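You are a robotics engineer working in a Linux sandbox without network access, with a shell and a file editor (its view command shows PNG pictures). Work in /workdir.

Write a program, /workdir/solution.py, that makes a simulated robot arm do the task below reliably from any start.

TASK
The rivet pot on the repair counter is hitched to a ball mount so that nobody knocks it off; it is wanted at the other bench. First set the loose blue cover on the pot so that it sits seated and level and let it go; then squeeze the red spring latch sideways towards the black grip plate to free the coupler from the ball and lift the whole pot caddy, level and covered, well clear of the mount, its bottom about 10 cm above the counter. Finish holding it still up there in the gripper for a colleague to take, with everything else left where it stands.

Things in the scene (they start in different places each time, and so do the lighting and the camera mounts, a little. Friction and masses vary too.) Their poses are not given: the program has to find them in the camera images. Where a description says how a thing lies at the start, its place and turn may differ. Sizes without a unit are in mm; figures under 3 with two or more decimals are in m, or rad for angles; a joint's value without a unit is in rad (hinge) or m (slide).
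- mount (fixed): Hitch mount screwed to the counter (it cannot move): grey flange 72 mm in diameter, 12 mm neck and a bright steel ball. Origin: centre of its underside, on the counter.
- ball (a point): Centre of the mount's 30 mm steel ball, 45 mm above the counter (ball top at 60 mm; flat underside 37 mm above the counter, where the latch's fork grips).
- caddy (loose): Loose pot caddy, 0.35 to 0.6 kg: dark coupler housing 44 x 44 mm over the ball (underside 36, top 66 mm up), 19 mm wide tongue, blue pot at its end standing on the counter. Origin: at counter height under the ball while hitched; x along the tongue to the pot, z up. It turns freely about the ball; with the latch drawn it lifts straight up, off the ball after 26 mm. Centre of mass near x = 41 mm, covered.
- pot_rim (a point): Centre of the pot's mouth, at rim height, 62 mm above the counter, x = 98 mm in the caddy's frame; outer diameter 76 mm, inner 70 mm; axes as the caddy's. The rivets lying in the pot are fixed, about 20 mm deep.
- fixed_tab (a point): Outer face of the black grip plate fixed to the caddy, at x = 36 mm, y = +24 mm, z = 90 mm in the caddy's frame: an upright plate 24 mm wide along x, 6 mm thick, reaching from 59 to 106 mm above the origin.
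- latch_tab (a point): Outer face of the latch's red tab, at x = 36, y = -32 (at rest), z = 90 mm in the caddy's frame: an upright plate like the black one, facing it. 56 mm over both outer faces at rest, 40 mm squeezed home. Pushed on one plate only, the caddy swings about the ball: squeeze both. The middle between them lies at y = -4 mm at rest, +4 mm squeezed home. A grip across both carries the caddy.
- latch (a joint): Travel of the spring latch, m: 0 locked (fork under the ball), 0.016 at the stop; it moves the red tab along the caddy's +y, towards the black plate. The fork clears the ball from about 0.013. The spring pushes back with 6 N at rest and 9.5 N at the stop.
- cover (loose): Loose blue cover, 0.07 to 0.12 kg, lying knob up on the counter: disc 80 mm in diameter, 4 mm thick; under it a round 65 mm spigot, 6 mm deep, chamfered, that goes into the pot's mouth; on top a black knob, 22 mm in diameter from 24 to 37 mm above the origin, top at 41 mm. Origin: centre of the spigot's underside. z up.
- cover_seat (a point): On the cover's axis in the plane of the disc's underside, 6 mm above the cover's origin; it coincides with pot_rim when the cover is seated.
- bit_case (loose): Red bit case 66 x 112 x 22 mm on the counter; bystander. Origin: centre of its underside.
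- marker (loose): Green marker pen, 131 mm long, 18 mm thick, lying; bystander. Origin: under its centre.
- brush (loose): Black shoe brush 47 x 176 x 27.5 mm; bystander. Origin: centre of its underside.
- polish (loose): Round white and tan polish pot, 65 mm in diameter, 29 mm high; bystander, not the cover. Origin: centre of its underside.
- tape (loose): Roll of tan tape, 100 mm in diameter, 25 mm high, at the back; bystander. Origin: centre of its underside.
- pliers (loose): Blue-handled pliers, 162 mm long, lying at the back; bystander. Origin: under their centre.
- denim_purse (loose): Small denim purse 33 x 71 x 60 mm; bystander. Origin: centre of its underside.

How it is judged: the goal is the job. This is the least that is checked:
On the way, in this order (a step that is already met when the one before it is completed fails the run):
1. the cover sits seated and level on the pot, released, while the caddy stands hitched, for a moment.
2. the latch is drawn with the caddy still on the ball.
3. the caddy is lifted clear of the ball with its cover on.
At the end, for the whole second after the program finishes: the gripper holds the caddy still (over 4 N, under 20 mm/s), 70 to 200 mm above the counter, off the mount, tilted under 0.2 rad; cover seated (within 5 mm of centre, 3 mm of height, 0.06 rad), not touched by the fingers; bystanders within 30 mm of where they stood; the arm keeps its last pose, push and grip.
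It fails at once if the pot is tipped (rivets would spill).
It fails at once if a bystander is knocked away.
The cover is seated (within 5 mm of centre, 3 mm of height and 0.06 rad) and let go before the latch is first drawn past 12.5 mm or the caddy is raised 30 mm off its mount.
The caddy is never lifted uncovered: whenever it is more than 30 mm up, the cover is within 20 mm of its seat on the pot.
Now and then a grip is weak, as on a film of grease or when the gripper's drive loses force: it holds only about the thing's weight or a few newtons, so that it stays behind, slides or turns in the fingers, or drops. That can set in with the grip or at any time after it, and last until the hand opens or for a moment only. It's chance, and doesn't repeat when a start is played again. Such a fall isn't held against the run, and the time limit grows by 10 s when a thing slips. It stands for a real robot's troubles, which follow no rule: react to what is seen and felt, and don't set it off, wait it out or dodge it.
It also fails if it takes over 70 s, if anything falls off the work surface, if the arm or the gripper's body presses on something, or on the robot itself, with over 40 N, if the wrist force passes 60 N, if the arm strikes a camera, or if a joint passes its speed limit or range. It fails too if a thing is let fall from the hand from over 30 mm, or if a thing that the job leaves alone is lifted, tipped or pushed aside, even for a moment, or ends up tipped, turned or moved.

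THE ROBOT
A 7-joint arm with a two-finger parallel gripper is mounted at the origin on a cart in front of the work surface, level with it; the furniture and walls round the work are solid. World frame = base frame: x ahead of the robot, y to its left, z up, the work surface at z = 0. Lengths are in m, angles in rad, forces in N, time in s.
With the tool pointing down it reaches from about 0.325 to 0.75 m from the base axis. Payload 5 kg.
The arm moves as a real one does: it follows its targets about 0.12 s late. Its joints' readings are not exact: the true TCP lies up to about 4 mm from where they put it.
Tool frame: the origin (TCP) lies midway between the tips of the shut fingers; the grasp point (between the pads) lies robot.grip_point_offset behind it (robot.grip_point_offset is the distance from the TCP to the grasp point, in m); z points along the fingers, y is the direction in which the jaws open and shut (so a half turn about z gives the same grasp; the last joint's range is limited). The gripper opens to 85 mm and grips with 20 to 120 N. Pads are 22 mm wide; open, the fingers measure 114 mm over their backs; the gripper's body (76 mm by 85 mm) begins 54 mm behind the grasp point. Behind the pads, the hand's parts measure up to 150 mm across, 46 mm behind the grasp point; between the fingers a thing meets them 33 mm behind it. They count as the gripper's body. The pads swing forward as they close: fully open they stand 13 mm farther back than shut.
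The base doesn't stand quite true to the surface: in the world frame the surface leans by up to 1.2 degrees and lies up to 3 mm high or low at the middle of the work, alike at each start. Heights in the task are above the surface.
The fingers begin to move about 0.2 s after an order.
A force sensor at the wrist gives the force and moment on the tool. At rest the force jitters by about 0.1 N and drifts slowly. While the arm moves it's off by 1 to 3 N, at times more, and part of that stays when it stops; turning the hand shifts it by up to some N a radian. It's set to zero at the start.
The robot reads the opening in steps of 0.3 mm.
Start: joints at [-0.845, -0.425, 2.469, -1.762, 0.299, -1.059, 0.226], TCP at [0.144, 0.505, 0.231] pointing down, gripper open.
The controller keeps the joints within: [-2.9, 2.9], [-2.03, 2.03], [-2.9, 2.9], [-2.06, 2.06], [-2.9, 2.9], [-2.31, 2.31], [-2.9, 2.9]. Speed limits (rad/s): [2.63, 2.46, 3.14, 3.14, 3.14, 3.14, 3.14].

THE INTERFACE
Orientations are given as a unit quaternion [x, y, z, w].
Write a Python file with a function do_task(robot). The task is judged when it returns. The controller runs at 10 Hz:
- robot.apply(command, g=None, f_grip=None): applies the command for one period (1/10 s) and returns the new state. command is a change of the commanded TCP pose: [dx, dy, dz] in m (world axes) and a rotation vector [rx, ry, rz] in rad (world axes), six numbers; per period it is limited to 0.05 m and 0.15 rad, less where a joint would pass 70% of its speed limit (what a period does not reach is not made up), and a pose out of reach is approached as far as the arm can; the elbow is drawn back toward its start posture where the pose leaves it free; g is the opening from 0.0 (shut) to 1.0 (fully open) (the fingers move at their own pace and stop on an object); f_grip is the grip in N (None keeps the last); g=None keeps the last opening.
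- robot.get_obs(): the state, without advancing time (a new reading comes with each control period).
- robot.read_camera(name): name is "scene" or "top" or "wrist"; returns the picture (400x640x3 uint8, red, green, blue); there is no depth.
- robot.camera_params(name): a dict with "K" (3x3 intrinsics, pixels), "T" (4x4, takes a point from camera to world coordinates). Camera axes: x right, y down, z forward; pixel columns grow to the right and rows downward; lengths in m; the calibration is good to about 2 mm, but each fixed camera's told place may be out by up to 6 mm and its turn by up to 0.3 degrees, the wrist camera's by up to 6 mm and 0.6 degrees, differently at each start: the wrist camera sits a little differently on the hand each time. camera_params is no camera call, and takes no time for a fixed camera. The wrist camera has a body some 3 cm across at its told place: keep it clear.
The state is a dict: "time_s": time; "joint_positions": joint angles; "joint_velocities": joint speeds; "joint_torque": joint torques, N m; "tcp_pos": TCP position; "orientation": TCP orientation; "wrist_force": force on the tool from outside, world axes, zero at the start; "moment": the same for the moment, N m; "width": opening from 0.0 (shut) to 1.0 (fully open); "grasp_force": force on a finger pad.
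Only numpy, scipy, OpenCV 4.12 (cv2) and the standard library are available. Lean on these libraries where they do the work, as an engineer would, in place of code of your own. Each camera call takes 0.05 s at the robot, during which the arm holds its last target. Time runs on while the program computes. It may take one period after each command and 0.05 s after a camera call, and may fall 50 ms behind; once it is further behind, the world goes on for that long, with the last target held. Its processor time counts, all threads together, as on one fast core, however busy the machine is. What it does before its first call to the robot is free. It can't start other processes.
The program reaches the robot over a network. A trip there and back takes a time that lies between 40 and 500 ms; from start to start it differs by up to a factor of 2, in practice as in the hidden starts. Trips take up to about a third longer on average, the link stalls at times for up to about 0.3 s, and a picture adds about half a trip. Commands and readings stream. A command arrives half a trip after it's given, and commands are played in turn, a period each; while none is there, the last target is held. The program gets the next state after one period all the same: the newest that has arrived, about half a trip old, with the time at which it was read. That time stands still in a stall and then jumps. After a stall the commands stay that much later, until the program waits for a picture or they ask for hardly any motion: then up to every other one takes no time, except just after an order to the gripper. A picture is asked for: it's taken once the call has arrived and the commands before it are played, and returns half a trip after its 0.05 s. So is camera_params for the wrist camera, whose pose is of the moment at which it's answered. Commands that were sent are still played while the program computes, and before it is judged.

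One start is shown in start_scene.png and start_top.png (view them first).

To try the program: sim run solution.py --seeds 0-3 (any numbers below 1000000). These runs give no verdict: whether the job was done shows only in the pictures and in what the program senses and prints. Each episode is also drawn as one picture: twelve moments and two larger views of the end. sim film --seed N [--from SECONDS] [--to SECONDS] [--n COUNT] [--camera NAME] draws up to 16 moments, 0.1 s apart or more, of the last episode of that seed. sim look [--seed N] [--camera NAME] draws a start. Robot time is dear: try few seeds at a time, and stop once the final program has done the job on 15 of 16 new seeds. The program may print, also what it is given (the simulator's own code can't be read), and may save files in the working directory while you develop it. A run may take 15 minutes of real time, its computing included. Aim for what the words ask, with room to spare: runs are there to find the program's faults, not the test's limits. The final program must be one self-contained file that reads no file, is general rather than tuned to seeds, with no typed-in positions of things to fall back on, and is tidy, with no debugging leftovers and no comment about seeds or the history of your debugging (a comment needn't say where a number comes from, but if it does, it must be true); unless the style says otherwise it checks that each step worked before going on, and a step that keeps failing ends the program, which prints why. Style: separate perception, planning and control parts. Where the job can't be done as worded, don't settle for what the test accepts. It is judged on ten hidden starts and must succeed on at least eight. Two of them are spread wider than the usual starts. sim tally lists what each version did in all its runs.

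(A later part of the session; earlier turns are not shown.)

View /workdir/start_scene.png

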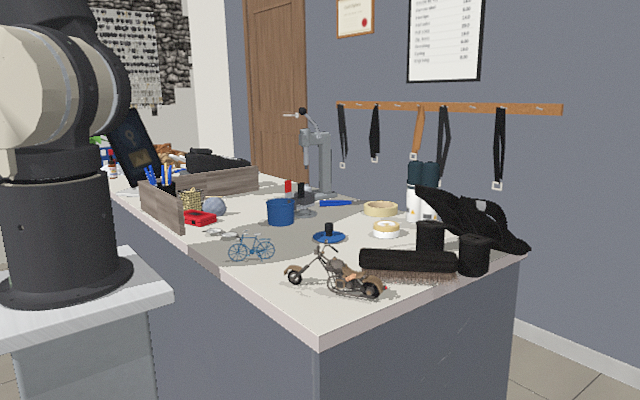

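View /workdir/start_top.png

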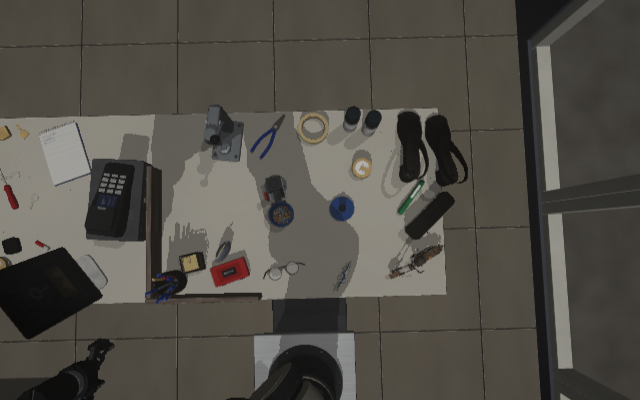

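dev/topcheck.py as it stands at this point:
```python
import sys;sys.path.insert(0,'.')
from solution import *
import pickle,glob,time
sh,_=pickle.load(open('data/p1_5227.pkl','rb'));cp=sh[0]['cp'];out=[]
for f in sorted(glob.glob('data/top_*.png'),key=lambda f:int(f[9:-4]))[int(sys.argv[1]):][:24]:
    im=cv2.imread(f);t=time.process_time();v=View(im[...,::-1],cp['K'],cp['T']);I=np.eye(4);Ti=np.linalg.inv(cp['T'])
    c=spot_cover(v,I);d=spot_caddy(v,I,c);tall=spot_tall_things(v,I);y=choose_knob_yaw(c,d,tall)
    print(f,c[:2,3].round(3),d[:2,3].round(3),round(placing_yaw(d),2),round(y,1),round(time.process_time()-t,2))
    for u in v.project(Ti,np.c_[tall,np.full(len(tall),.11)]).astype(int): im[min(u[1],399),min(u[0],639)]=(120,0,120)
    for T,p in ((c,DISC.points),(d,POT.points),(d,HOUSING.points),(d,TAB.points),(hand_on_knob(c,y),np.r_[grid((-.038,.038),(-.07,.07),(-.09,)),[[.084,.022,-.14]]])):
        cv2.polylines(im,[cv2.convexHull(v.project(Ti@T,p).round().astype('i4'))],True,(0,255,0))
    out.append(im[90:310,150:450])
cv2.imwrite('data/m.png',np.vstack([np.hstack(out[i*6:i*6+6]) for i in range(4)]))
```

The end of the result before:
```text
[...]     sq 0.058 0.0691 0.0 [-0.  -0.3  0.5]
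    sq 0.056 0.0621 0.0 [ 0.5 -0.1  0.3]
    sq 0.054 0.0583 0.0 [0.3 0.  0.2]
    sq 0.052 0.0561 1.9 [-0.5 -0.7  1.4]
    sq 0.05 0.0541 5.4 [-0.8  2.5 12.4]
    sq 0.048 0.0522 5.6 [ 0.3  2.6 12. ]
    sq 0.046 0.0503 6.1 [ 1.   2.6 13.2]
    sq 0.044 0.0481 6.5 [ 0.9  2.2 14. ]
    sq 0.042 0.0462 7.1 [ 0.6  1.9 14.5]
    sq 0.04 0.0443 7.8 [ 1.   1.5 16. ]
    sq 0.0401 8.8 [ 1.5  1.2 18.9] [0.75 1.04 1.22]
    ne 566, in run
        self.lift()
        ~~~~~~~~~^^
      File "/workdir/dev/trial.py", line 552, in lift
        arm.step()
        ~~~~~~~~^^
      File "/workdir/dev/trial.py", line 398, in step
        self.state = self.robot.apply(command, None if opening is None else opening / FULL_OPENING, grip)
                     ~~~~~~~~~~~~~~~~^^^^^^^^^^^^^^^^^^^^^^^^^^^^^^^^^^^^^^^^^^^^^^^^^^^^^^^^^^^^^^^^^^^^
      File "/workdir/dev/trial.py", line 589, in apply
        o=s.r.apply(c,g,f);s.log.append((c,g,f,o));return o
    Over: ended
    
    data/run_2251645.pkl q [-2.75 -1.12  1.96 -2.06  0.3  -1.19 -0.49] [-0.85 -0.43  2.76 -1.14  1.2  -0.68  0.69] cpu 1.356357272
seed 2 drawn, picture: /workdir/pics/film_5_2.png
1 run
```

```bash
cd /workdir; cat > dev/track.py <<'E'
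exec(open('dev/replay.py').read())
d=pickle.load(open(sys.argv[1],'rb'));p=np.array(d['shots'][0]['o']['tcp_pos']);t0,t1=map(float,sys.argv[2:4])
for c,g,f,o in d['log']:
    p=p+c[:3]
    if t0<o['time_s']<t1: print('%.2f'%o['time_s'],(c[:3]*1e3).round(1),((o['tcp_pos']-p)*1e3).round(1),'%.3f %.3f'%(np.hypot(*o['tcp_pos'][:2]),o['tcp_pos'][2]),o['joint_positions'],'%.2f'%abs(o['joint_velocities']).max(),o['wrist_force'].round(1),'%.1f %.0f'%(o['width']*85,o['grasp_force']))
E
python3 dev/track.py data/run_2251645.pkl 8.5 25 | awk 'NR<65 || NR>92'
```

```text
8.51 [0. 0. 0.] [-1.6 -0.5 -0.1] 0.678 0.054 [-2.69 -1.07  2.59 -1.21  0.58 -1.02  0.64] 0.07 [-3.8 -0.6 -0.7] 50.0 0
8.61 [0. 0. 0.] [-0.8 -0.2 -1. ] 0.679 0.053 [-2.69 -1.07  2.59 -1.21  0.57 -1.02  0.64] 0.04 [-3.7 -0.5 -0.9] 50.0 0
8.70 [0. 0. 0.] [0.3 0.2 0.7] 0.680 0.055 [-2.69 -1.07  2.59 -1.21  0.57 -1.02  0.64] 0.05 [-3.5 -0.4 -0.1] 50.0 0
8.93 [-0.  0. -3.] [1.  0.7 4.8] 0.681 0.056 [-2.69 -1.07  2.6  -1.21  0.57 -1.02  0.65] 0.01 [-3.8 -0.2 -0.1] 50.0 0
9.03 [-0.   0.  -7.4] [ 1.1  0.3 10.7] 0.681 0.055 [-2.69 -1.07  2.6  -1.21  0.56 -1.01  0.65] 0.06 [-4.2 -0.9  0.2] 50.0 0
9.12 [-0.   0.  -9.7] [ 1.2  0.5 15.4] 0.681 0.050 [-2.69 -1.07  2.61 -1.21  0.56 -1.    0.65] 0.12 [-3.4 -1.1  0.3] 50.0 0
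9.23 [-0.   0.  -9.7] [ 0.8  0.5 15.4] 0.681 0.040 [-2.69 -1.09  2.61 -1.21  0.56 -0.99  0.65] 0.16 [-2.9  0.8 -0.6] 50.0 0
9.33 [-0.   0.  -7.4] [-0.2 -0.1 11.8] 0.680 0.029 [-2.7  -1.1   2.62 -1.22  0.56 -0.97  0.65] 0.16 [-2.8 -0.4  0.2] 50.0 0
9.43 [-0.  0. -3.] [-1.2 -0.7  4.9] 0.679 0.019 [-2.7  -1.12  2.63 -1.22  0.56 -0.96  0.65] 0.12 [-2.3  0.6  0.5] 50.0 0
9.53 [0. 0. 0.] [-1.8 -0.6 -0.9] 0.678 0.013 [-2.7  -1.12  2.64 -1.22  0.56 -0.95  0.65] 0.05 [-3.5 -0.7 -0.9] 50.0 0
9.62 [0. 0. 0.] [-1.5 -0.3 -1.9] 0.678 0.012 [-2.7  -1.12  2.64 -1.22  0.56 -0.95  0.65] 0.03 [-4.  -0.4 -0.3] 50.0 0
9.62 [0. 0. 0.] [-1.5 -0.3 -1.9] 0.678 0.012 [-2.7  -1.12  2.64 -1.22  0.56 -0.95  0.65] 0.03 [-4.  -0.4 -0.3] 50.0 0
9.83 [0. 0. 0.] [0.9 0.5 1.5] 0.681 0.016 [-2.7  -1.12  2.64 -1.22  0.56 -0.95  0.65] 0.02 [-3.6 -0.3 -0.2] 43.0 0
9.93 [0. 0. 0.] [1.  0.4 1.6] 0.681 0.016 [-2.7  -1.12  2.64 -1.22  0.56 -0.95  0.66] 0.02 [-4.1 -0.7 -0.3] 29.3 0
10.03 [0. 0. 0.] [0.8 0.3 1.4] 0.681 0.016 [-2.7  -1.12  2.64 -1.22  0.55 -0.95  0.66] 0.02 [-5.6  7.1 32.6] 20.1 39
10.12 [0.  0.  4.5] [ 0.8  0.3 -3.1] 0.681 0.016 [-2.7  -1.12  2.65 -1.22  0.55 -0.94  0.66] 0.02 [-5.1  5.4 28.1] 20.1 38
10.23 [-0.   0.  11.6] [  0.6   0.3 -15. ] 0.680 0.015 [-2.7  -1.12  2.65 -1.22  0.55 -0.94  0.66] 0.03 [-2.8 -0.1  4.3] 20.1 41
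10.32 [ 0.  -0.  15.8] [ -0.1   0.  -29.8] 0.680 0.016 [-2.7  -1.11  2.65 -1.22  0.55 -0.95  0.66] 0.09 [-3.  -1.1 -2.1] 20.4 30
10.43 [ 0.   0.  17.2] [ -2.3  -0.7 -39.6] 0.678 0.024 [-2.7  -1.1   2.65 -1.22  0.54 -0.96  0.66] 0.20 [-4.6 -0.4 -1.3] 20.4 26
10.53 [-0.   0.  15.8] [ -2.2  -1.6 -40.2] 0.678 0.039 [-2.7  -1.08  2.64 -1.22  0.53 -0.99  0.67] 0.27 [-3.8  0.7 -2.8] 20.4 26
10.63 [ 0.  -0.  11.6] [  0.1  -0.7 -31.9] 0.680 0.059 [-2.7  -1.05  2.63 -1.21  0.53 -1.01  0.67] 0.29 [-3.4 -0.4 -2.9] 20.4 26
10.73 [0.  0.  4.5] [  1.8   0.6 -17.7] 0.682 0.077 [-2.69 -1.02  2.62 -1.21  0.52 -1.04  0.68] 0.25 [-3.9 -0.2 -0.4] 20.4 26
10.83 [-4.   1.8  0. ] [ 6.2 -0.7 -4.5] 0.682 0.091 [-2.69 -1.01  2.61 -1.2   0.51 -1.06  0.68] 0.18 [-4.2 -1.4  0.4] 20.4 26
10.93 [-11.   5.   0.] [16.7 -6.   1. ] 0.681 0.096 [-2.69 -1.    2.61 -1.2   0.5  -1.07  0.69] 0.05 [-3.9 -0.6  0.4] 20.4 26
11.03 [-16.9   7.6  -0. ] [ 28.8 -14.6  -0.4] 0.677 0.095 [-2.69 -1.    2.61 -1.21  0.5  -1.07  0.68] 0.30 [-3.4 -0.3 -0.1] 20.4 26
11.12 [-21.4   9.7   0. ] [ 39.9 -23.3  -4.7] 0.667 0.090 [-2.67 -0.98  2.61 -1.25  0.5  -1.05  0.67] 0.60 [-3.9 -0.3 -0.6] 20.4 26
11.23 [-24.7  11.2   0. ] [ 47.8 -27.9  -6.4] 0.649 0.089 [-2.65 -0.95  2.62 -1.33  0.49 -1.01  0.64] 0.86 [-3.2 -1.2 -1. ] 20.4 26
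11.33 [-26.7  12.1   0. ] [ 55.7 -30.2  -4.8] 0.628 0.090 [-2.61 -0.9   2.63 -1.43  0.48 -0.96  0.61] 1.02 [-5.8 -1.6 -2.2] 20.4 26
11.43 [-27.5  12.4   0. ] [ 60.9 -30.7  -2.7] 0.604 0.093 [-2.57 -0.84  2.63 -1.54  0.48 -0.91  0.58] 1.11 [-1.7  0.8 -0.1] 20.4 26
11.53 [-27.   12.1   0. ] [ 62.6 -30.2  -1.3] 0.577 0.094 [-2.52 -0.78  2.64 -1.65  0.47 -0.85  0.55] 1.13 [-2.7 -0.8 -1. ] 20.4 26
11.63 [-25.2  11.2   0. ] [ 60.8 -28.7  -0.7] 0.549 0.095 [-2.47 -0.72  2.65 -1.76  0.46 -0.79  0.52] 1.11 [-3.7  0.  -2.4] 20.4 26
11.72 [-22.    9.8   0. ] [ 58.1 -26.9  -0.3] 0.523 0.095 [-2.41 -0.67  2.65 -1.86  0.46 -0.74  0.5 ] 1.05 [-3.8  1.2  0.4] 20.4 26
11.83 [-17.4   7.7   0. ] [ 47.3 -20.6   0.2] 0.493 0.095 [-2.35 -0.61  2.64 -1.97  0.46 -0.69  0.47] 0.92 [-2.8 -3.6 -0.4] 20.4 26
11.93 [-11.5   5.1   0. ] [ 35.  -10.7   3.2] 0.468 0.098 [-2.26 -0.6   2.55 -2.04  0.59 -0.68  0.32] 1.86 [-3.4 -0.1  0.9] 20.4 26
12.03 [-4.1  1.8  0. ] [22.1 -7.6  5.5] 0.450 0.101 [-2.16 -0.67  2.38 -2.06  0.77 -0.74  0.11] 2.11 [-3.5 -0.5 -0.1] 20.4 26
12.13 [0. 0. 0.] [ 6.4 -9.   1.3] 0.435 0.096 [-2.1  -0.81  2.21 -2.06  0.95 -0.84 -0.09] 1.73 [-2.7  0.4 -2.4] 20.4 26
12.23 [0. 0. 0.] [ -2.6 -18.7  -4.6] 0.427 0.091 [-2.08 -0.95  2.1  -2.06  1.07 -0.92 -0.23] 1.12 [-1.1 -2.1 -0.6] 20.4 26
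12.33 [0. 0. 0.] [ -7.1 -26.8  -9.8] 0.423 0.085 [-2.07 -1.01  2.07 -2.06  1.11 -0.94 -0.27] 0.19 [-2.8 -2.3 -1.1] 20.4 26
12.64 [0. 0. 0.] [ 1.3 -7.8  1.3] 0.430 0.097 [-2.08 -0.94  2.07 -2.06  1.12 -0.95 -0.28] 0.02 [-3.2 -0.9  0.2] 20.4 26
12.74 [0. 0. 0.] [ -0.2 -10.6  -0.7] 0.428 0.095 [-2.08 -0.95  2.07 -2.06  1.12 -0.95 -0.28] 0.19 [-2.4 -0.7  0.1] 20.4 26
12.96 [0. 0. 0.] [ -3.8 -16.4  -5.5] 0.425 0.090 [-2.08 -0.98  2.07 -2.06  1.12 -0.95 -0.28] 0.01 [-2.9 -1.2 -1. ] 20.4 26
13.06 [0. 0. 0.] [ -3.6 -16.   -5.2] 0.426 0.090 [-2.08 -0.98  2.07 -2.06  1.12 -0.95 -0.28] 0.03 [-2.9 -1.  -0.8] 20.4 26
13.34 [1.6 3.6 0.2] [ -4.7 -18.9  -4.8] 0.426 0.091 [-2.08 -0.97  2.07 -2.06  1.12 -0.95 -0.28] 0.01 [-3.2 -1.2 -1. ] 20.4 26
13.43 [4.3 9.8 0.7] [ -9.  -27.5  -5.4] 0.426 0.091 [-2.08 -0.97  2.07 -2.06  1.12 -0.95 -0.28] 0.06 [-3.3 -1.1 -1.2] 20.4 26
13.54 [ 5.8 14.3  1. ] [-13.8 -35.9  -5.7] 0.426 0.091 [-2.07 -0.98  2.06 -2.06  1.12 -0.96 -0.27] 0.17 [-4.1 -1.3 -1.3] 20.4 26
13.64 [ 6.2 17.   1.1] [-13.9 -40.2  -5.7] 0.431 0.092 [-2.04 -0.98  2.06 -2.05  1.13 -0.96 -0.25] 0.28 [-2.7 -2.5 -0. ] 20.4 26
13.74 [ 5.8 18.   1.2] [-12.5 -41.   -5.8] 0.438 0.094 [-2.01 -0.98  2.05 -2.04  1.13 -0.97 -0.22] 0.34 [-3.5 -3.1 -2.4] 20.4 26
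13.83 [ 4.9 17.   1.1] [-11.9 -41.2  -6. ] 0.444 0.094 [-1.98 -0.99  2.05 -2.02  1.14 -0.98 -0.2 ] 0.34 [-3.2 -2.2 -0.8] 20.4 26
13.94 [ 3.7 14.3  1. ] [ -9.9 -36.2  -5.9] 0.450 0.096 [-1.94 -1.    2.04 -2.01  1.14 -0.99 -0.17] 0.31 [-2.6  0.1 -0.4] 20.4 26
14.03 [2.3 9.8 0.7] [ -8.2 -31.3  -5.6] 0.455 0.097 [-1.92 -1.    2.04 -2.    1.15 -0.99 -0.15] 0.26 [-3.  -1.4 -0.7] 20.4 26
14.13 [0.8 3.6 0.2] [ -5.8 -22.7  -5. ] 0.460 0.097 [-1.9  -1.    2.03 -1.99  1.15 -1.   -0.13] 0.16 [-2.2  0.2 -0. ] 20.4 26
14.24 [0. 0. 0.] [ -4.  -15.7  -4.4] 0.463 0.098 [-1.88 -1.01  2.03 -1.98  1.15 -1.   -0.12] 0.06 [-3.4 -0.5 -1.1] 20.4 26
14.34 [0. 0. 0.] [ -3.5 -14.5  -4.2] 0.463 0.098 [-1.88 -1.01  2.03 -1.98  1.15 -1.   -0.12] 0.02 [-2.9 -0.6 -1.1] 20.4 26
14.44 [0. 0. 0.] [ -3.4 -15.1  -4.2] 0.463 0.098 [-1.88 -1.01  2.03 -1.98  1.15 -1.   -0.12] 0.01 [-3.1 -1.2 -0.6] 20.4 26
14.65 [-0.  -0.  -3.4] [ -3.2 -15.3  -0.7] 0.464 0.098 [-1.89 -1.01  2.03 -1.98  1.15 -1.   -0.12] 0.01 [-3.1 -0.9 -0.7] 20.4 26
14.76 [ 0.   0.  -6.3] [ -2.6 -14.3   4.6] 0.464 0.097 [-1.89 -1.01  2.03 -1.98  1.16 -1.   -0.12] 0.07 [-3.4 -0.8 -0.1] 20.4 26
14.85 [ 0.   0.  -3.4] [ -1.9 -13.3   3.9] 0.465 0.093 [-1.89 -1.01  2.04 -1.98  1.17 -0.99 -0.12] 0.15 [-2.8 -0.5 -1.3] 20.4 26
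14.96 [0. 0. 0.] [ -3.3 -14.   -2.3] 0.464 0.087 [-1.89 -1.02  2.05 -1.99  1.18 -0.98 -0.13] 0.09 [-4.2 -1.7 -1. ] 20.4 26
15.05 [0. 0. 0.] [ -3.7 -15.5  -4.7] 0.463 0.085 [-1.9  -1.02  2.06 -1.99  1.18 -0.97 -0.13] 0.03 [-3.4 -1.2 -1.1] 20.4 26
15.16 [0. 0. 0.] [ -3.5 -15.7  -4.8] 0.463 0.085 [-1.9  -1.03  2.06 -1.99  1.18 -0.97 -0.13] 0.02 [-3.3 -0.7 -0.9] 20.4 26
15.37 [ 0.   0.  -0.4] [ -3.  -14.8  -3.5] 0.464 0.085 [-1.9  -1.02  2.06 -1.99  1.18 -0.97 -0.13] 0.01 [-3.2 -0.6 -0.6] 20.4 26
15.47 [ 0.   0.  -0.4] [ -2.9 -14.5  -3.1] 0.464 0.085 [-1.9  -1.02  2.06 -1.99  1.18 -0.97 -0.13] 0.01 [-3.3 -1.  -0.5] 20.4 26
15.57 [ 0.   0.  -0.4] [ -2.7 -14.6  -2.9] 0.464 0.085 [-1.9  -1.02  2.06 -1.99  1.18 -0.97 -0.13] 0.01 [-3.2 -0.8 -0.5] 20.4 26
15.67 [ 0.   0.  -0.4] [ -2.8 -14.5  -3. ] 0.464 0.085 [-1.9  -1.02  2.06 -1.99  1.18 -0.97 -0.13] 0.01 [-2.8 -0.6 -0.7] 20.4 26
18.57 [-0.1 -0.   3.9] [ -3.1 -14.7  -8. ] 0.464 0.074 [-1.91 -1.04  2.08 -1.99  1.2  -0.95 -0.14] 0.00 [-3.1 -0.8  0.3] 49.0 0
18.68 [-0.2 -0.   9.7] [ -2.9 -14.8 -17.5] 0.464 0.074 [-1.91 -1.04  2.08 -1.99  1.2  -0.95 -0.14] 0.03 [-2.8 -0.9 -0. ] 50.0 0
18.77 [-0.2 -0.1 12.6] [ -3.8 -16.3 -26.6] 0.462 0.078 [-1.9  -1.03  2.07 -1.99  1.19 -0.96 -0.14] 0.16 [-2.1  0.5 -0.5] 50.0 0
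18.88 [-0.2 -0.1 12.6] [ -3.7 -17.1 -29.6] 0.462 0.087 [-1.9  -1.02  2.05 -1.99  1.18 -0.98 -0.13] 0.28 [-3.  -1.4 -1.6] 50.0 0
18.97 [-0.2 -0.   9.7] [ -2.8 -15.8 -27.2] 0.463 0.099 [-1.88 -1.    2.02 -1.98  1.15 -1.   -0.12] 0.30 [-2.8 -0.3 -1. ] 50.0 0
18.97 [-0.1 -0.   3.9] [ -2.7 -15.8 -31.1] 0.463 0.099 [-1.88 -1.    2.02 -1.98  1.15 -1.   -0.12] 0.30 [-2.8 -0.3 -1. ] 50.0 0
19.18 [0. 0. 0.] [ -1.9 -12.3  -8. ] 0.464 0.122 [-1.86 -0.97  1.97 -1.98  1.11 -1.04 -0.11] 0.11 [-3.2 -0.7  0.7] 50.0 0
19.27 [0. 0. 0.] [ -2.4 -12.3  -6.3] 0.464 0.124 [-1.85 -0.97  1.97 -1.97  1.11 -1.04 -0.1 ] 0.06 [-3.  -1.4  0. ] 50.0 0
19.38 [0. 0. 0.] [ -3.6 -14.4  -5.2] 0.462 0.125 [-1.85 -0.97  1.97 -1.97  1.1  -1.05 -0.1 ] 0.05 [-3.2 -0.6 -0.5] 50.0 0
19.64 [ 4.3 -1.1 -0.5] [ -7.5 -14.3  -4. ] 0.463 0.126 [-1.85 -0.97  1.96 -1.97  1.1  -1.05 -0.1 ] 0.01 [-3.1 -1.3 -0.4] 50.0 0
19.74 [10.7 -2.8 -1.2] [-15.6 -10.5  -2.3] 0.465 0.126 [-1.86 -0.97  1.96 -1.97  1.1  -1.05 -0.1 ] 0.14 [-4.1 -0.6 -0.1] 50.0 0
19.84 [13.9 -3.7 -1.6] [-21.7  -6.5  -1. ] 0.473 0.126 [-1.87 -0.98  1.97 -1.94  1.09 -1.05 -0.09] 0.32 [-4.1 -1.8  0.4] 57.0 0
19.93 [13.8 -3.7 -1.6] [-24.3  -5.9  -0.7] 0.484 0.125 [-1.9  -0.98  1.99 -1.91  1.09 -1.06 -0.09] 0.41 [-3.6 -0.6 -0.8] 70.1 0
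20.04 [10.6 -2.8 -1.2] [-20.1  -9.4  -1.8] 0.498 0.122 [-1.94 -1.    2.   -1.86  1.08 -1.07 -0.08] 0.41 [-3.1 -0.6  0.7] 76.1 0
20.13 [ 4.2 -1.1 -0.5] [-13.3 -13.5  -3.4] 0.508 0.120 [-1.98 -1.01  2.02 -1.83  1.07 -1.07 -0.06] 0.33 [-2.2 -1.4 -0. ] 76.1 0
20.24 [0. 0. 0.] [ -6.2 -17.4  -5.2] 0.515 0.119 [-2.   -1.01  2.04 -1.8   1.05 -1.07 -0.05] 0.17 [-2.2 -1.1 -0.5] 76.1 0
20.33 [0. 0. 0.] [ -4.2 -17.6  -5.3] 0.517 0.118 [-2.   -1.    2.05 -1.8   1.04 -1.06 -0.04] 0.15 [-2.8 -1.9 -0.2] 76.1 0
20.44 [0. 0. 0.] [ -2.9 -14.4  -3.7] 0.518 0.120 [-2.   -0.98  2.07 -1.8   1.03 -1.05 -0.02] 0.17 [-2.8 -0.6  0.6] 76.1 0
20.66 [0. 0. 0.] [ -2.8 -11.3  -2.5] 0.519 0.121 [-2.   -0.96  2.09 -1.8   1.01 -1.03 -0.  ] 0.04 [-3.  -0.4  0.4] 76.1 0
20.76 [0. 0. 0.] [ -2.7 -13.8  -3.5] 0.518 0.120 [-2.   -0.96  2.09 -1.8   1.   -1.02  0.  ] 0.12 [-2.6 -0.5  0.5] 76.1 0
20.97 [0. 0. 0.] [ -3.7 -13.7  -4.6] 0.517 0.119 [-2.   -0.94  2.11 -1.81  0.98 -1.01  0.02] 0.07 [-2.6 -1.   0.1] 76.1 0
21.07 [0. 0. 0.] [ -2.6 -15.1  -3.5] 0.518 0.120 [-2.01 -0.93  2.12 -1.81  0.97 -1.01  0.03] 0.11 [-2.7 -0.7  0.4] 76.1 0
21.29 [0. 0. 0.] [ -3.3 -13.6  -3.9] 0.518 0.120 [-2.01 -0.92  2.13 -1.81  0.96 -0.99  0.04] 0.04 [-3.1 -0.3  0.1] 76.1 0
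21.39 [0. 0. 0.] [ -2.7 -15.1  -3.6] 0.518 0.120 [-2.01 -0.92  2.14 -1.81  0.95 -0.99  0.05] 0.10 [-2.8 -1.2 -0.1] 76.1 0
21.61 [0. 0. 0.] [ -3.4 -13.8  -4.1] 0.518 0.120 [-2.01 -0.9   2.15 -1.81  0.93 -0.98  0.06] 0.04 [-3.6 -0.9 -0.2] 76.1 0
21.71 [0. 0. 0.] [ -2.7 -15.1  -3.6] 0.518 0.120 [-2.01 -0.9   2.16 -1.81  0.93 -0.98  0.07] 0.09 [-3.4 -1.4  0.6] 76.1 0
21.81 [ 0.  -0.  -2.8] [ -3.2 -15.1  -1.6] 0.518 0.119 [-2.01 -0.89  2.17 -1.82  0.92 -0.97  0.07] 0.11 [-3.1 -1.6 -0.3] 76.1 0
21.92 [ 0.  -0.  -7.2] [ -3.1 -14.2   4.2] 0.518 0.118 [-2.01 -0.88  2.18 -1.82  0.91 -0.96  0.08] 0.14 [-2.7 -1.5  0.8] 76.1 0
22.02 [ 0.  -0.1 -9.8] [ -2.5 -13.5   9.9] 0.519 0.114 [-2.02 -0.88  2.2  -1.82  0.91 -0.94  0.09] 0.22 [-2.1 -1.9  1. ] 76.1 0
22.12 [  0.   -0.1 -10.7] [ -2.6 -13.7  12.4] 0.519 0.106 [-2.03 -0.88  2.22 -1.83  0.91 -0.92  0.09] 0.28 [-3.3 -1.7  1.3] 76.1 0
22.22 [ 0.  -0.1 -9.8] [ -3.1 -14.2  11.2] 0.518 0.095 [-2.04 -0.89  2.25 -1.83  0.92 -0.89  0.09] 0.29 [-2.5 -1.4  0.5] 76.1 0
22.32 [ 0.  -0.  -7.2] [ -3.6 -15.3   7.3] 0.517 0.083 [-2.06 -0.9   2.28 -1.83  0.92 -0.87  0.09] 0.26 [-2.8 -1.1  0.1] 76.1 0
22.41 [ 0.  -0.  -2.8] [ -3.9 -16.1   1.7] 0.517 0.075 [-2.07 -0.91  2.3  -1.84  0.93 -0.85  0.09] 0.21 [-2.9 -1.9  0.8] 76.1 0
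22.52 [0. 0. 0.] [ -4.  -16.1  -3.9] 0.517 0.070 [-2.07 -0.91  2.32 -1.84  0.93 -0.83  0.09] 0.11 [-3.  -1.  -0.7] 76.1 0
22.62 [0. 0. 0.] [ -3.6 -15.6  -4.8] 0.517 0.069 [-2.08 -0.91  2.33 -1.84  0.92 -0.83  0.09] 0.07 [-3.  -1.6  0.1] 76.1 0
22.72 [0. 0. 0.] [ -2.9 -14.6  -3.9] 0.518 0.070 [-2.08 -0.9   2.33 -1.84  0.92 -0.82  0.1 ] 0.07 [-3.2 -0.8  0.3] 76.1 0
22.93 [0. 0. 0.] [ -2.8 -13.4  -3.2] 0.518 0.070 [-2.08 -0.9   2.34 -1.84  0.91 -0.82  0.11] 0.02 [-3.1 -1.1 -0. ] 76.1 0
23.03 [0. 0. 0.] [ -2.8 -14.6  -3.6] 0.518 0.070 [-2.08 -0.9   2.34 -1.84  0.9  -0.81  0.11] 0.06 [-3.4 -1.3  0.1] 76.1 0
23.13 [0. 0. 0.] [ -3.3 -15.   -4.5] 0.518 0.069 [-2.08 -0.89  2.35 -1.84  0.9  -0.81  0.12] 0.07 [-3.5 -1.3  0.3] 69.1 0
23.23 [0. 0. 0.] [ -3.4 -14.8  -4.6] 0.518 0.069 [-2.08 -0.89  2.36 -1.84  0.89 -0.81  0.12] 0.06 [-2.9 -1.   0.2] 62.1 0
23.32 [0. 0. 0.] [ -3.2 -14.7  -4.1] 0.518 0.069 [-2.08 -0.89  2.36 -1.84  0.89 -0.81  0.13] 0.06 [-3.1 -0.9  0.1] 58.3 0
23.43 [-0.3 -0.9 -0. ] [ -2.7 -13.7  -3.8] 0.518 0.070 [-2.09 -0.88  2.37 -1.85  0.88 -0.8   0.13] 0.05 [-3.9 -1.7  1.3] 56.1 2
23.53 [-0.3 -0.9 -0. ] [ -2.5 -13.4  -3.7] 0.518 0.070 [-2.09 -0.88  2.37 -1.85  0.87 -0.8   0.14] 0.05 [-4.2  1.6 12.3] 54.1 5
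23.63 [-0.3 -0.9 -0. ] [ -2.4 -13.4  -3.7] 0.518 0.070 [-2.09 -0.87  2.38 -1.85  0.87 -0.8   0.14] 0.05 [-3.1  1.7 11.9] 52.2 6
23.73 [-0.3 -0.9 -0. ] [ -2.3 -13.4  -3.6] 0.517 0.070 [-2.09 -0.87  2.38 -1.85  0.86 -0.79  0.14] 0.05 [-2.5  1.7 13.1] 50.3 6
23.83 [-0.3 -0.9 -0. ] [ -2.3 -13.4  -3.6] 0.517 0.070 [-2.1  -0.87  2.39 -1.85  0.86 -0.79  0.15] 0.04 [-2.5  1.2 13.8] 48.1 7
23.93 [-0.3 -0.9 -0. ] [ -2.2 -13.4  -3.5] 0.517 0.070 [-2.1  -0.86  2.39 -1.85  0.85 -0.79  0.15] 0.04 [-2.8  1.  14.3] 46.2 7
24.02 [-0.3 -0.9 -0. ] [ -2.1 -13.3  -3.5] 0.516 0.070 [-2.1  -0.86  2.39 -1.86  0.85 -0.78  0.15] 0.05 [-2.5  0.6 15.9] 44.3 8
24.13 [-0.3 -0.9 -0. ] [ -2.1 -13.4  -3.5] 0.516 0.070 [-2.1  -0.85  2.4  -1.86  0.84 -0.78  0.15] 0.04 [-1.7  0.9 17.1] 42.4 8
24.23 [0. 0. 0.] [ -2.4 -14.4  -3.5] 0.515 0.070 [-2.11 -0.85  2.4  -1.86  0.84 -0.78  0.16] 0.04 [-1.9  0.3 18.8] 40.1 9
```

```bash
cd /workdir; python3 - <<'E'
exec(open('dev/replay.py').read())
d=load('data/run_2251645.pkl');V=d['views']
for i,v in enumerate(V):print(i,v.carrier[:3,3]*1e3,heading(v.carrier))
m=Estimate(d['H0'],[.0035]*3+[.007]*3)
c=Estimate(d['cover'],(.02,.02,.004,.012,.012,.001))
fit([Sighting(V[i],c,COVER_PARTS) for i in (2,3,4)],m,(6,3,2),True);print(D(m),D(c))
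for i in (2,3,4):
    e=Estimate(c.pose,(.02,.02,.02,.05,.05,.001));fit([Sighting(V[i],e,COVER_PARTS)],m);print('cover',i,D(e))
out=[]
for i in (0,1,7,8,9,10,14,15):
    P=OPEN_CADDY_PARTS if i<8 else COVERED_CADDY_PARTS
    e=Estimate(d['caddy'],(.02,.02,.02,.05,.05,.1));fit([Sighting(V[i],e,P)],m,(12,6,3,2,2));print('caddy',i,D(e),transform(e.pose,[POT_X,0,RIM_Z])*1e3)
    im=cv2.resize(d['ims'][i][...,::-1],None,fx=2,fy=2,interpolation=cv2.INTER_CUBIC);T=np.linalg.inv(V[i].carrier@m.pose)@e.pose
    for p in P:
        X,E,N,s=find_edges(V[i],T,p,2);r=((V[i].project(T,X)-E)*N).sum(1);print('    ',p.colour,len(r),'%.2f %.2f'%(np.median(r),r.std()),end='')
        cv2.polylines(im,[cv2.convexHull(((V[i].project(T,p.points)*2+.5)*16).astype('i4'))],True,(0,255,0),1,cv2.LINE_AA,4)
    print();out.append(im[60:700,(0 if i==7 else 340):][:,:480])
cv2.imwrite('data/m.png',np.vstack([np.hstack(out[:4]),np.hstack(out[4:])]))
E
```

View /workdir/data/m.png

```text
0 [482.66  59.89 231.26] -0.3431693176666959
1 [476.86  58.38 136.06] -0.3480995777024612
2 [ 672.12 -128.78  152.44] 0.50282821613157
3 [ 663.81 -134.11  148.13] -0.802146839061108
4 [ 667.55 -134.35   56.58] -0.8026809872593654
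5 [425.72 -37.93  93.35] -0.39071518464011595
6 [423.88 -42.72  90.83] -0.39362876236331457
7 [423.7  -42.98  90.5 ] -0.39278013262719813
8 [458.9   64.44  98.27] -0.3492516834816685
9 [458.97  64.72  85.12] -0.3484598135779633
10 [457.97  64.08 125.84] -0.3331857581985003
11 [516.07  52.35 121.05] -0.3291062799730424
12 [514.92  49.68 118.39] -0.33023028008699634
13 [515.4   49.67 119.37] -0.33175033038031065
14 [515.27  49.46 119.07] -0.33169245330823716
15 [516.09  50.62  70.19] -0.33343566180826917
d [ 1.49 -4.18 -1.56] mm [ -3.75 -10.17  -4.11] mrad {} d [-0.15 -0.14 -0.34] mm [-0.08  2.75  0.01] mrad {'blue': 0.99, 'dark': 1.0}
cover 2 d [0.35 0.13 1.33] mm [ 4.88  4.71 -0.  ] mrad {'blue': 1.0, 'dark': 1.0}
cover 3 d [-0.14  0.28 -0.9 ] mm [ 7.81 -1.26  0.  ] mrad {'blue': 1.0, 'dark': 1.0}
cover 4 d [-0.01  0.04 -0.05] mm [-1.28 -0.52  0.  ] mrad {'blue': 0.97, 'dark': 1.0}
caddy 0 d [ 0.41  1.37 -0.3 ] mm [ -0.33   0.7  -15.99] mrad {'blue': 1.0, 'red': 1.0, 'dark': 0.83} [457.07  65.12  62.37]
     blue 43 -0.02 0.16     red 24 0.04 0.43     dark 12 -0.16 0.48     dark 47 0.01 0.48
caddy 1 d [ 0.1   1.56 -0.61] mm [  1.57  -0.83 -17.66] mrad {'blue': 0.93, 'red': 0.97, 'dark': 0.92} [457.49  65.08  62.2 ]
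     blue 52 -0.06 0.30     red 37 0.07 0.42     dark 31 -0.30 0.50     dark 52 0.08 0.36
caddy 7 d [-1.73  1.77 -0.59] mm [  0.19  -3.64 -14.4 ] mrad {'blue': 1.0, 'red': 0.4, 'dark': 0.93} [459.18  63.84  62.47]
     blue 59 0.03 0.58     red 35 0.33 0.51     dark 49 0.39 0.40     dark 74 0.07 0.34
caddy 8 d [-0.17  2.3  -1.06] mm [ -1.3   -5.59 -18.01] mrad {'red': 0.9, 'dark': 0.94} [457.73  64.05  62.2 ]
     red 49 0.09 0.45     dark 39 -0.29 0.65     dark 71 0.09 0.26
caddy 9 d [-0.25  1.97 -0.7 ] mm [ -0.25  -3.55 -17.14] mrad {'red': 0.88, 'dark': 0.93} [457.79  64.37  62.37]
     red 56 0.23 0.42     dark 42 -0.39 0.71     dark 78 0.12 0.39
caddy 10 d [ 0.09  2.21 -0.61] mm [ -0.62  -4.3  -17.77] mrad {'red': 0.93, 'dark': 0.97} [457.45  64.27  62.53]
     red 42 0.05 0.41     dark 32 -0.16 0.52     dark 84 0.04 0.36
caddy 14 d [ 0.76  1.   -1.86] mm [ -5.37  -2.62 -20.83] mrad {'red': 0.98, 'dark': 0.83} [457.1   65.67  61.14]
     red 42 0.12 0.47     dark 24 -0.08 0.39     dark 45 0.09 0.31
caddy 15 d [ 1.06  1.   -1.56] mm [ -4.77 -10.07 -19.55] mrad {'red': 0.9, 'dark': 0.87} [457.23  65.52  62.17]
     red 61 0.43 0.50     dark 38 0.22 0.52     dark 61 0.11 0.50
```

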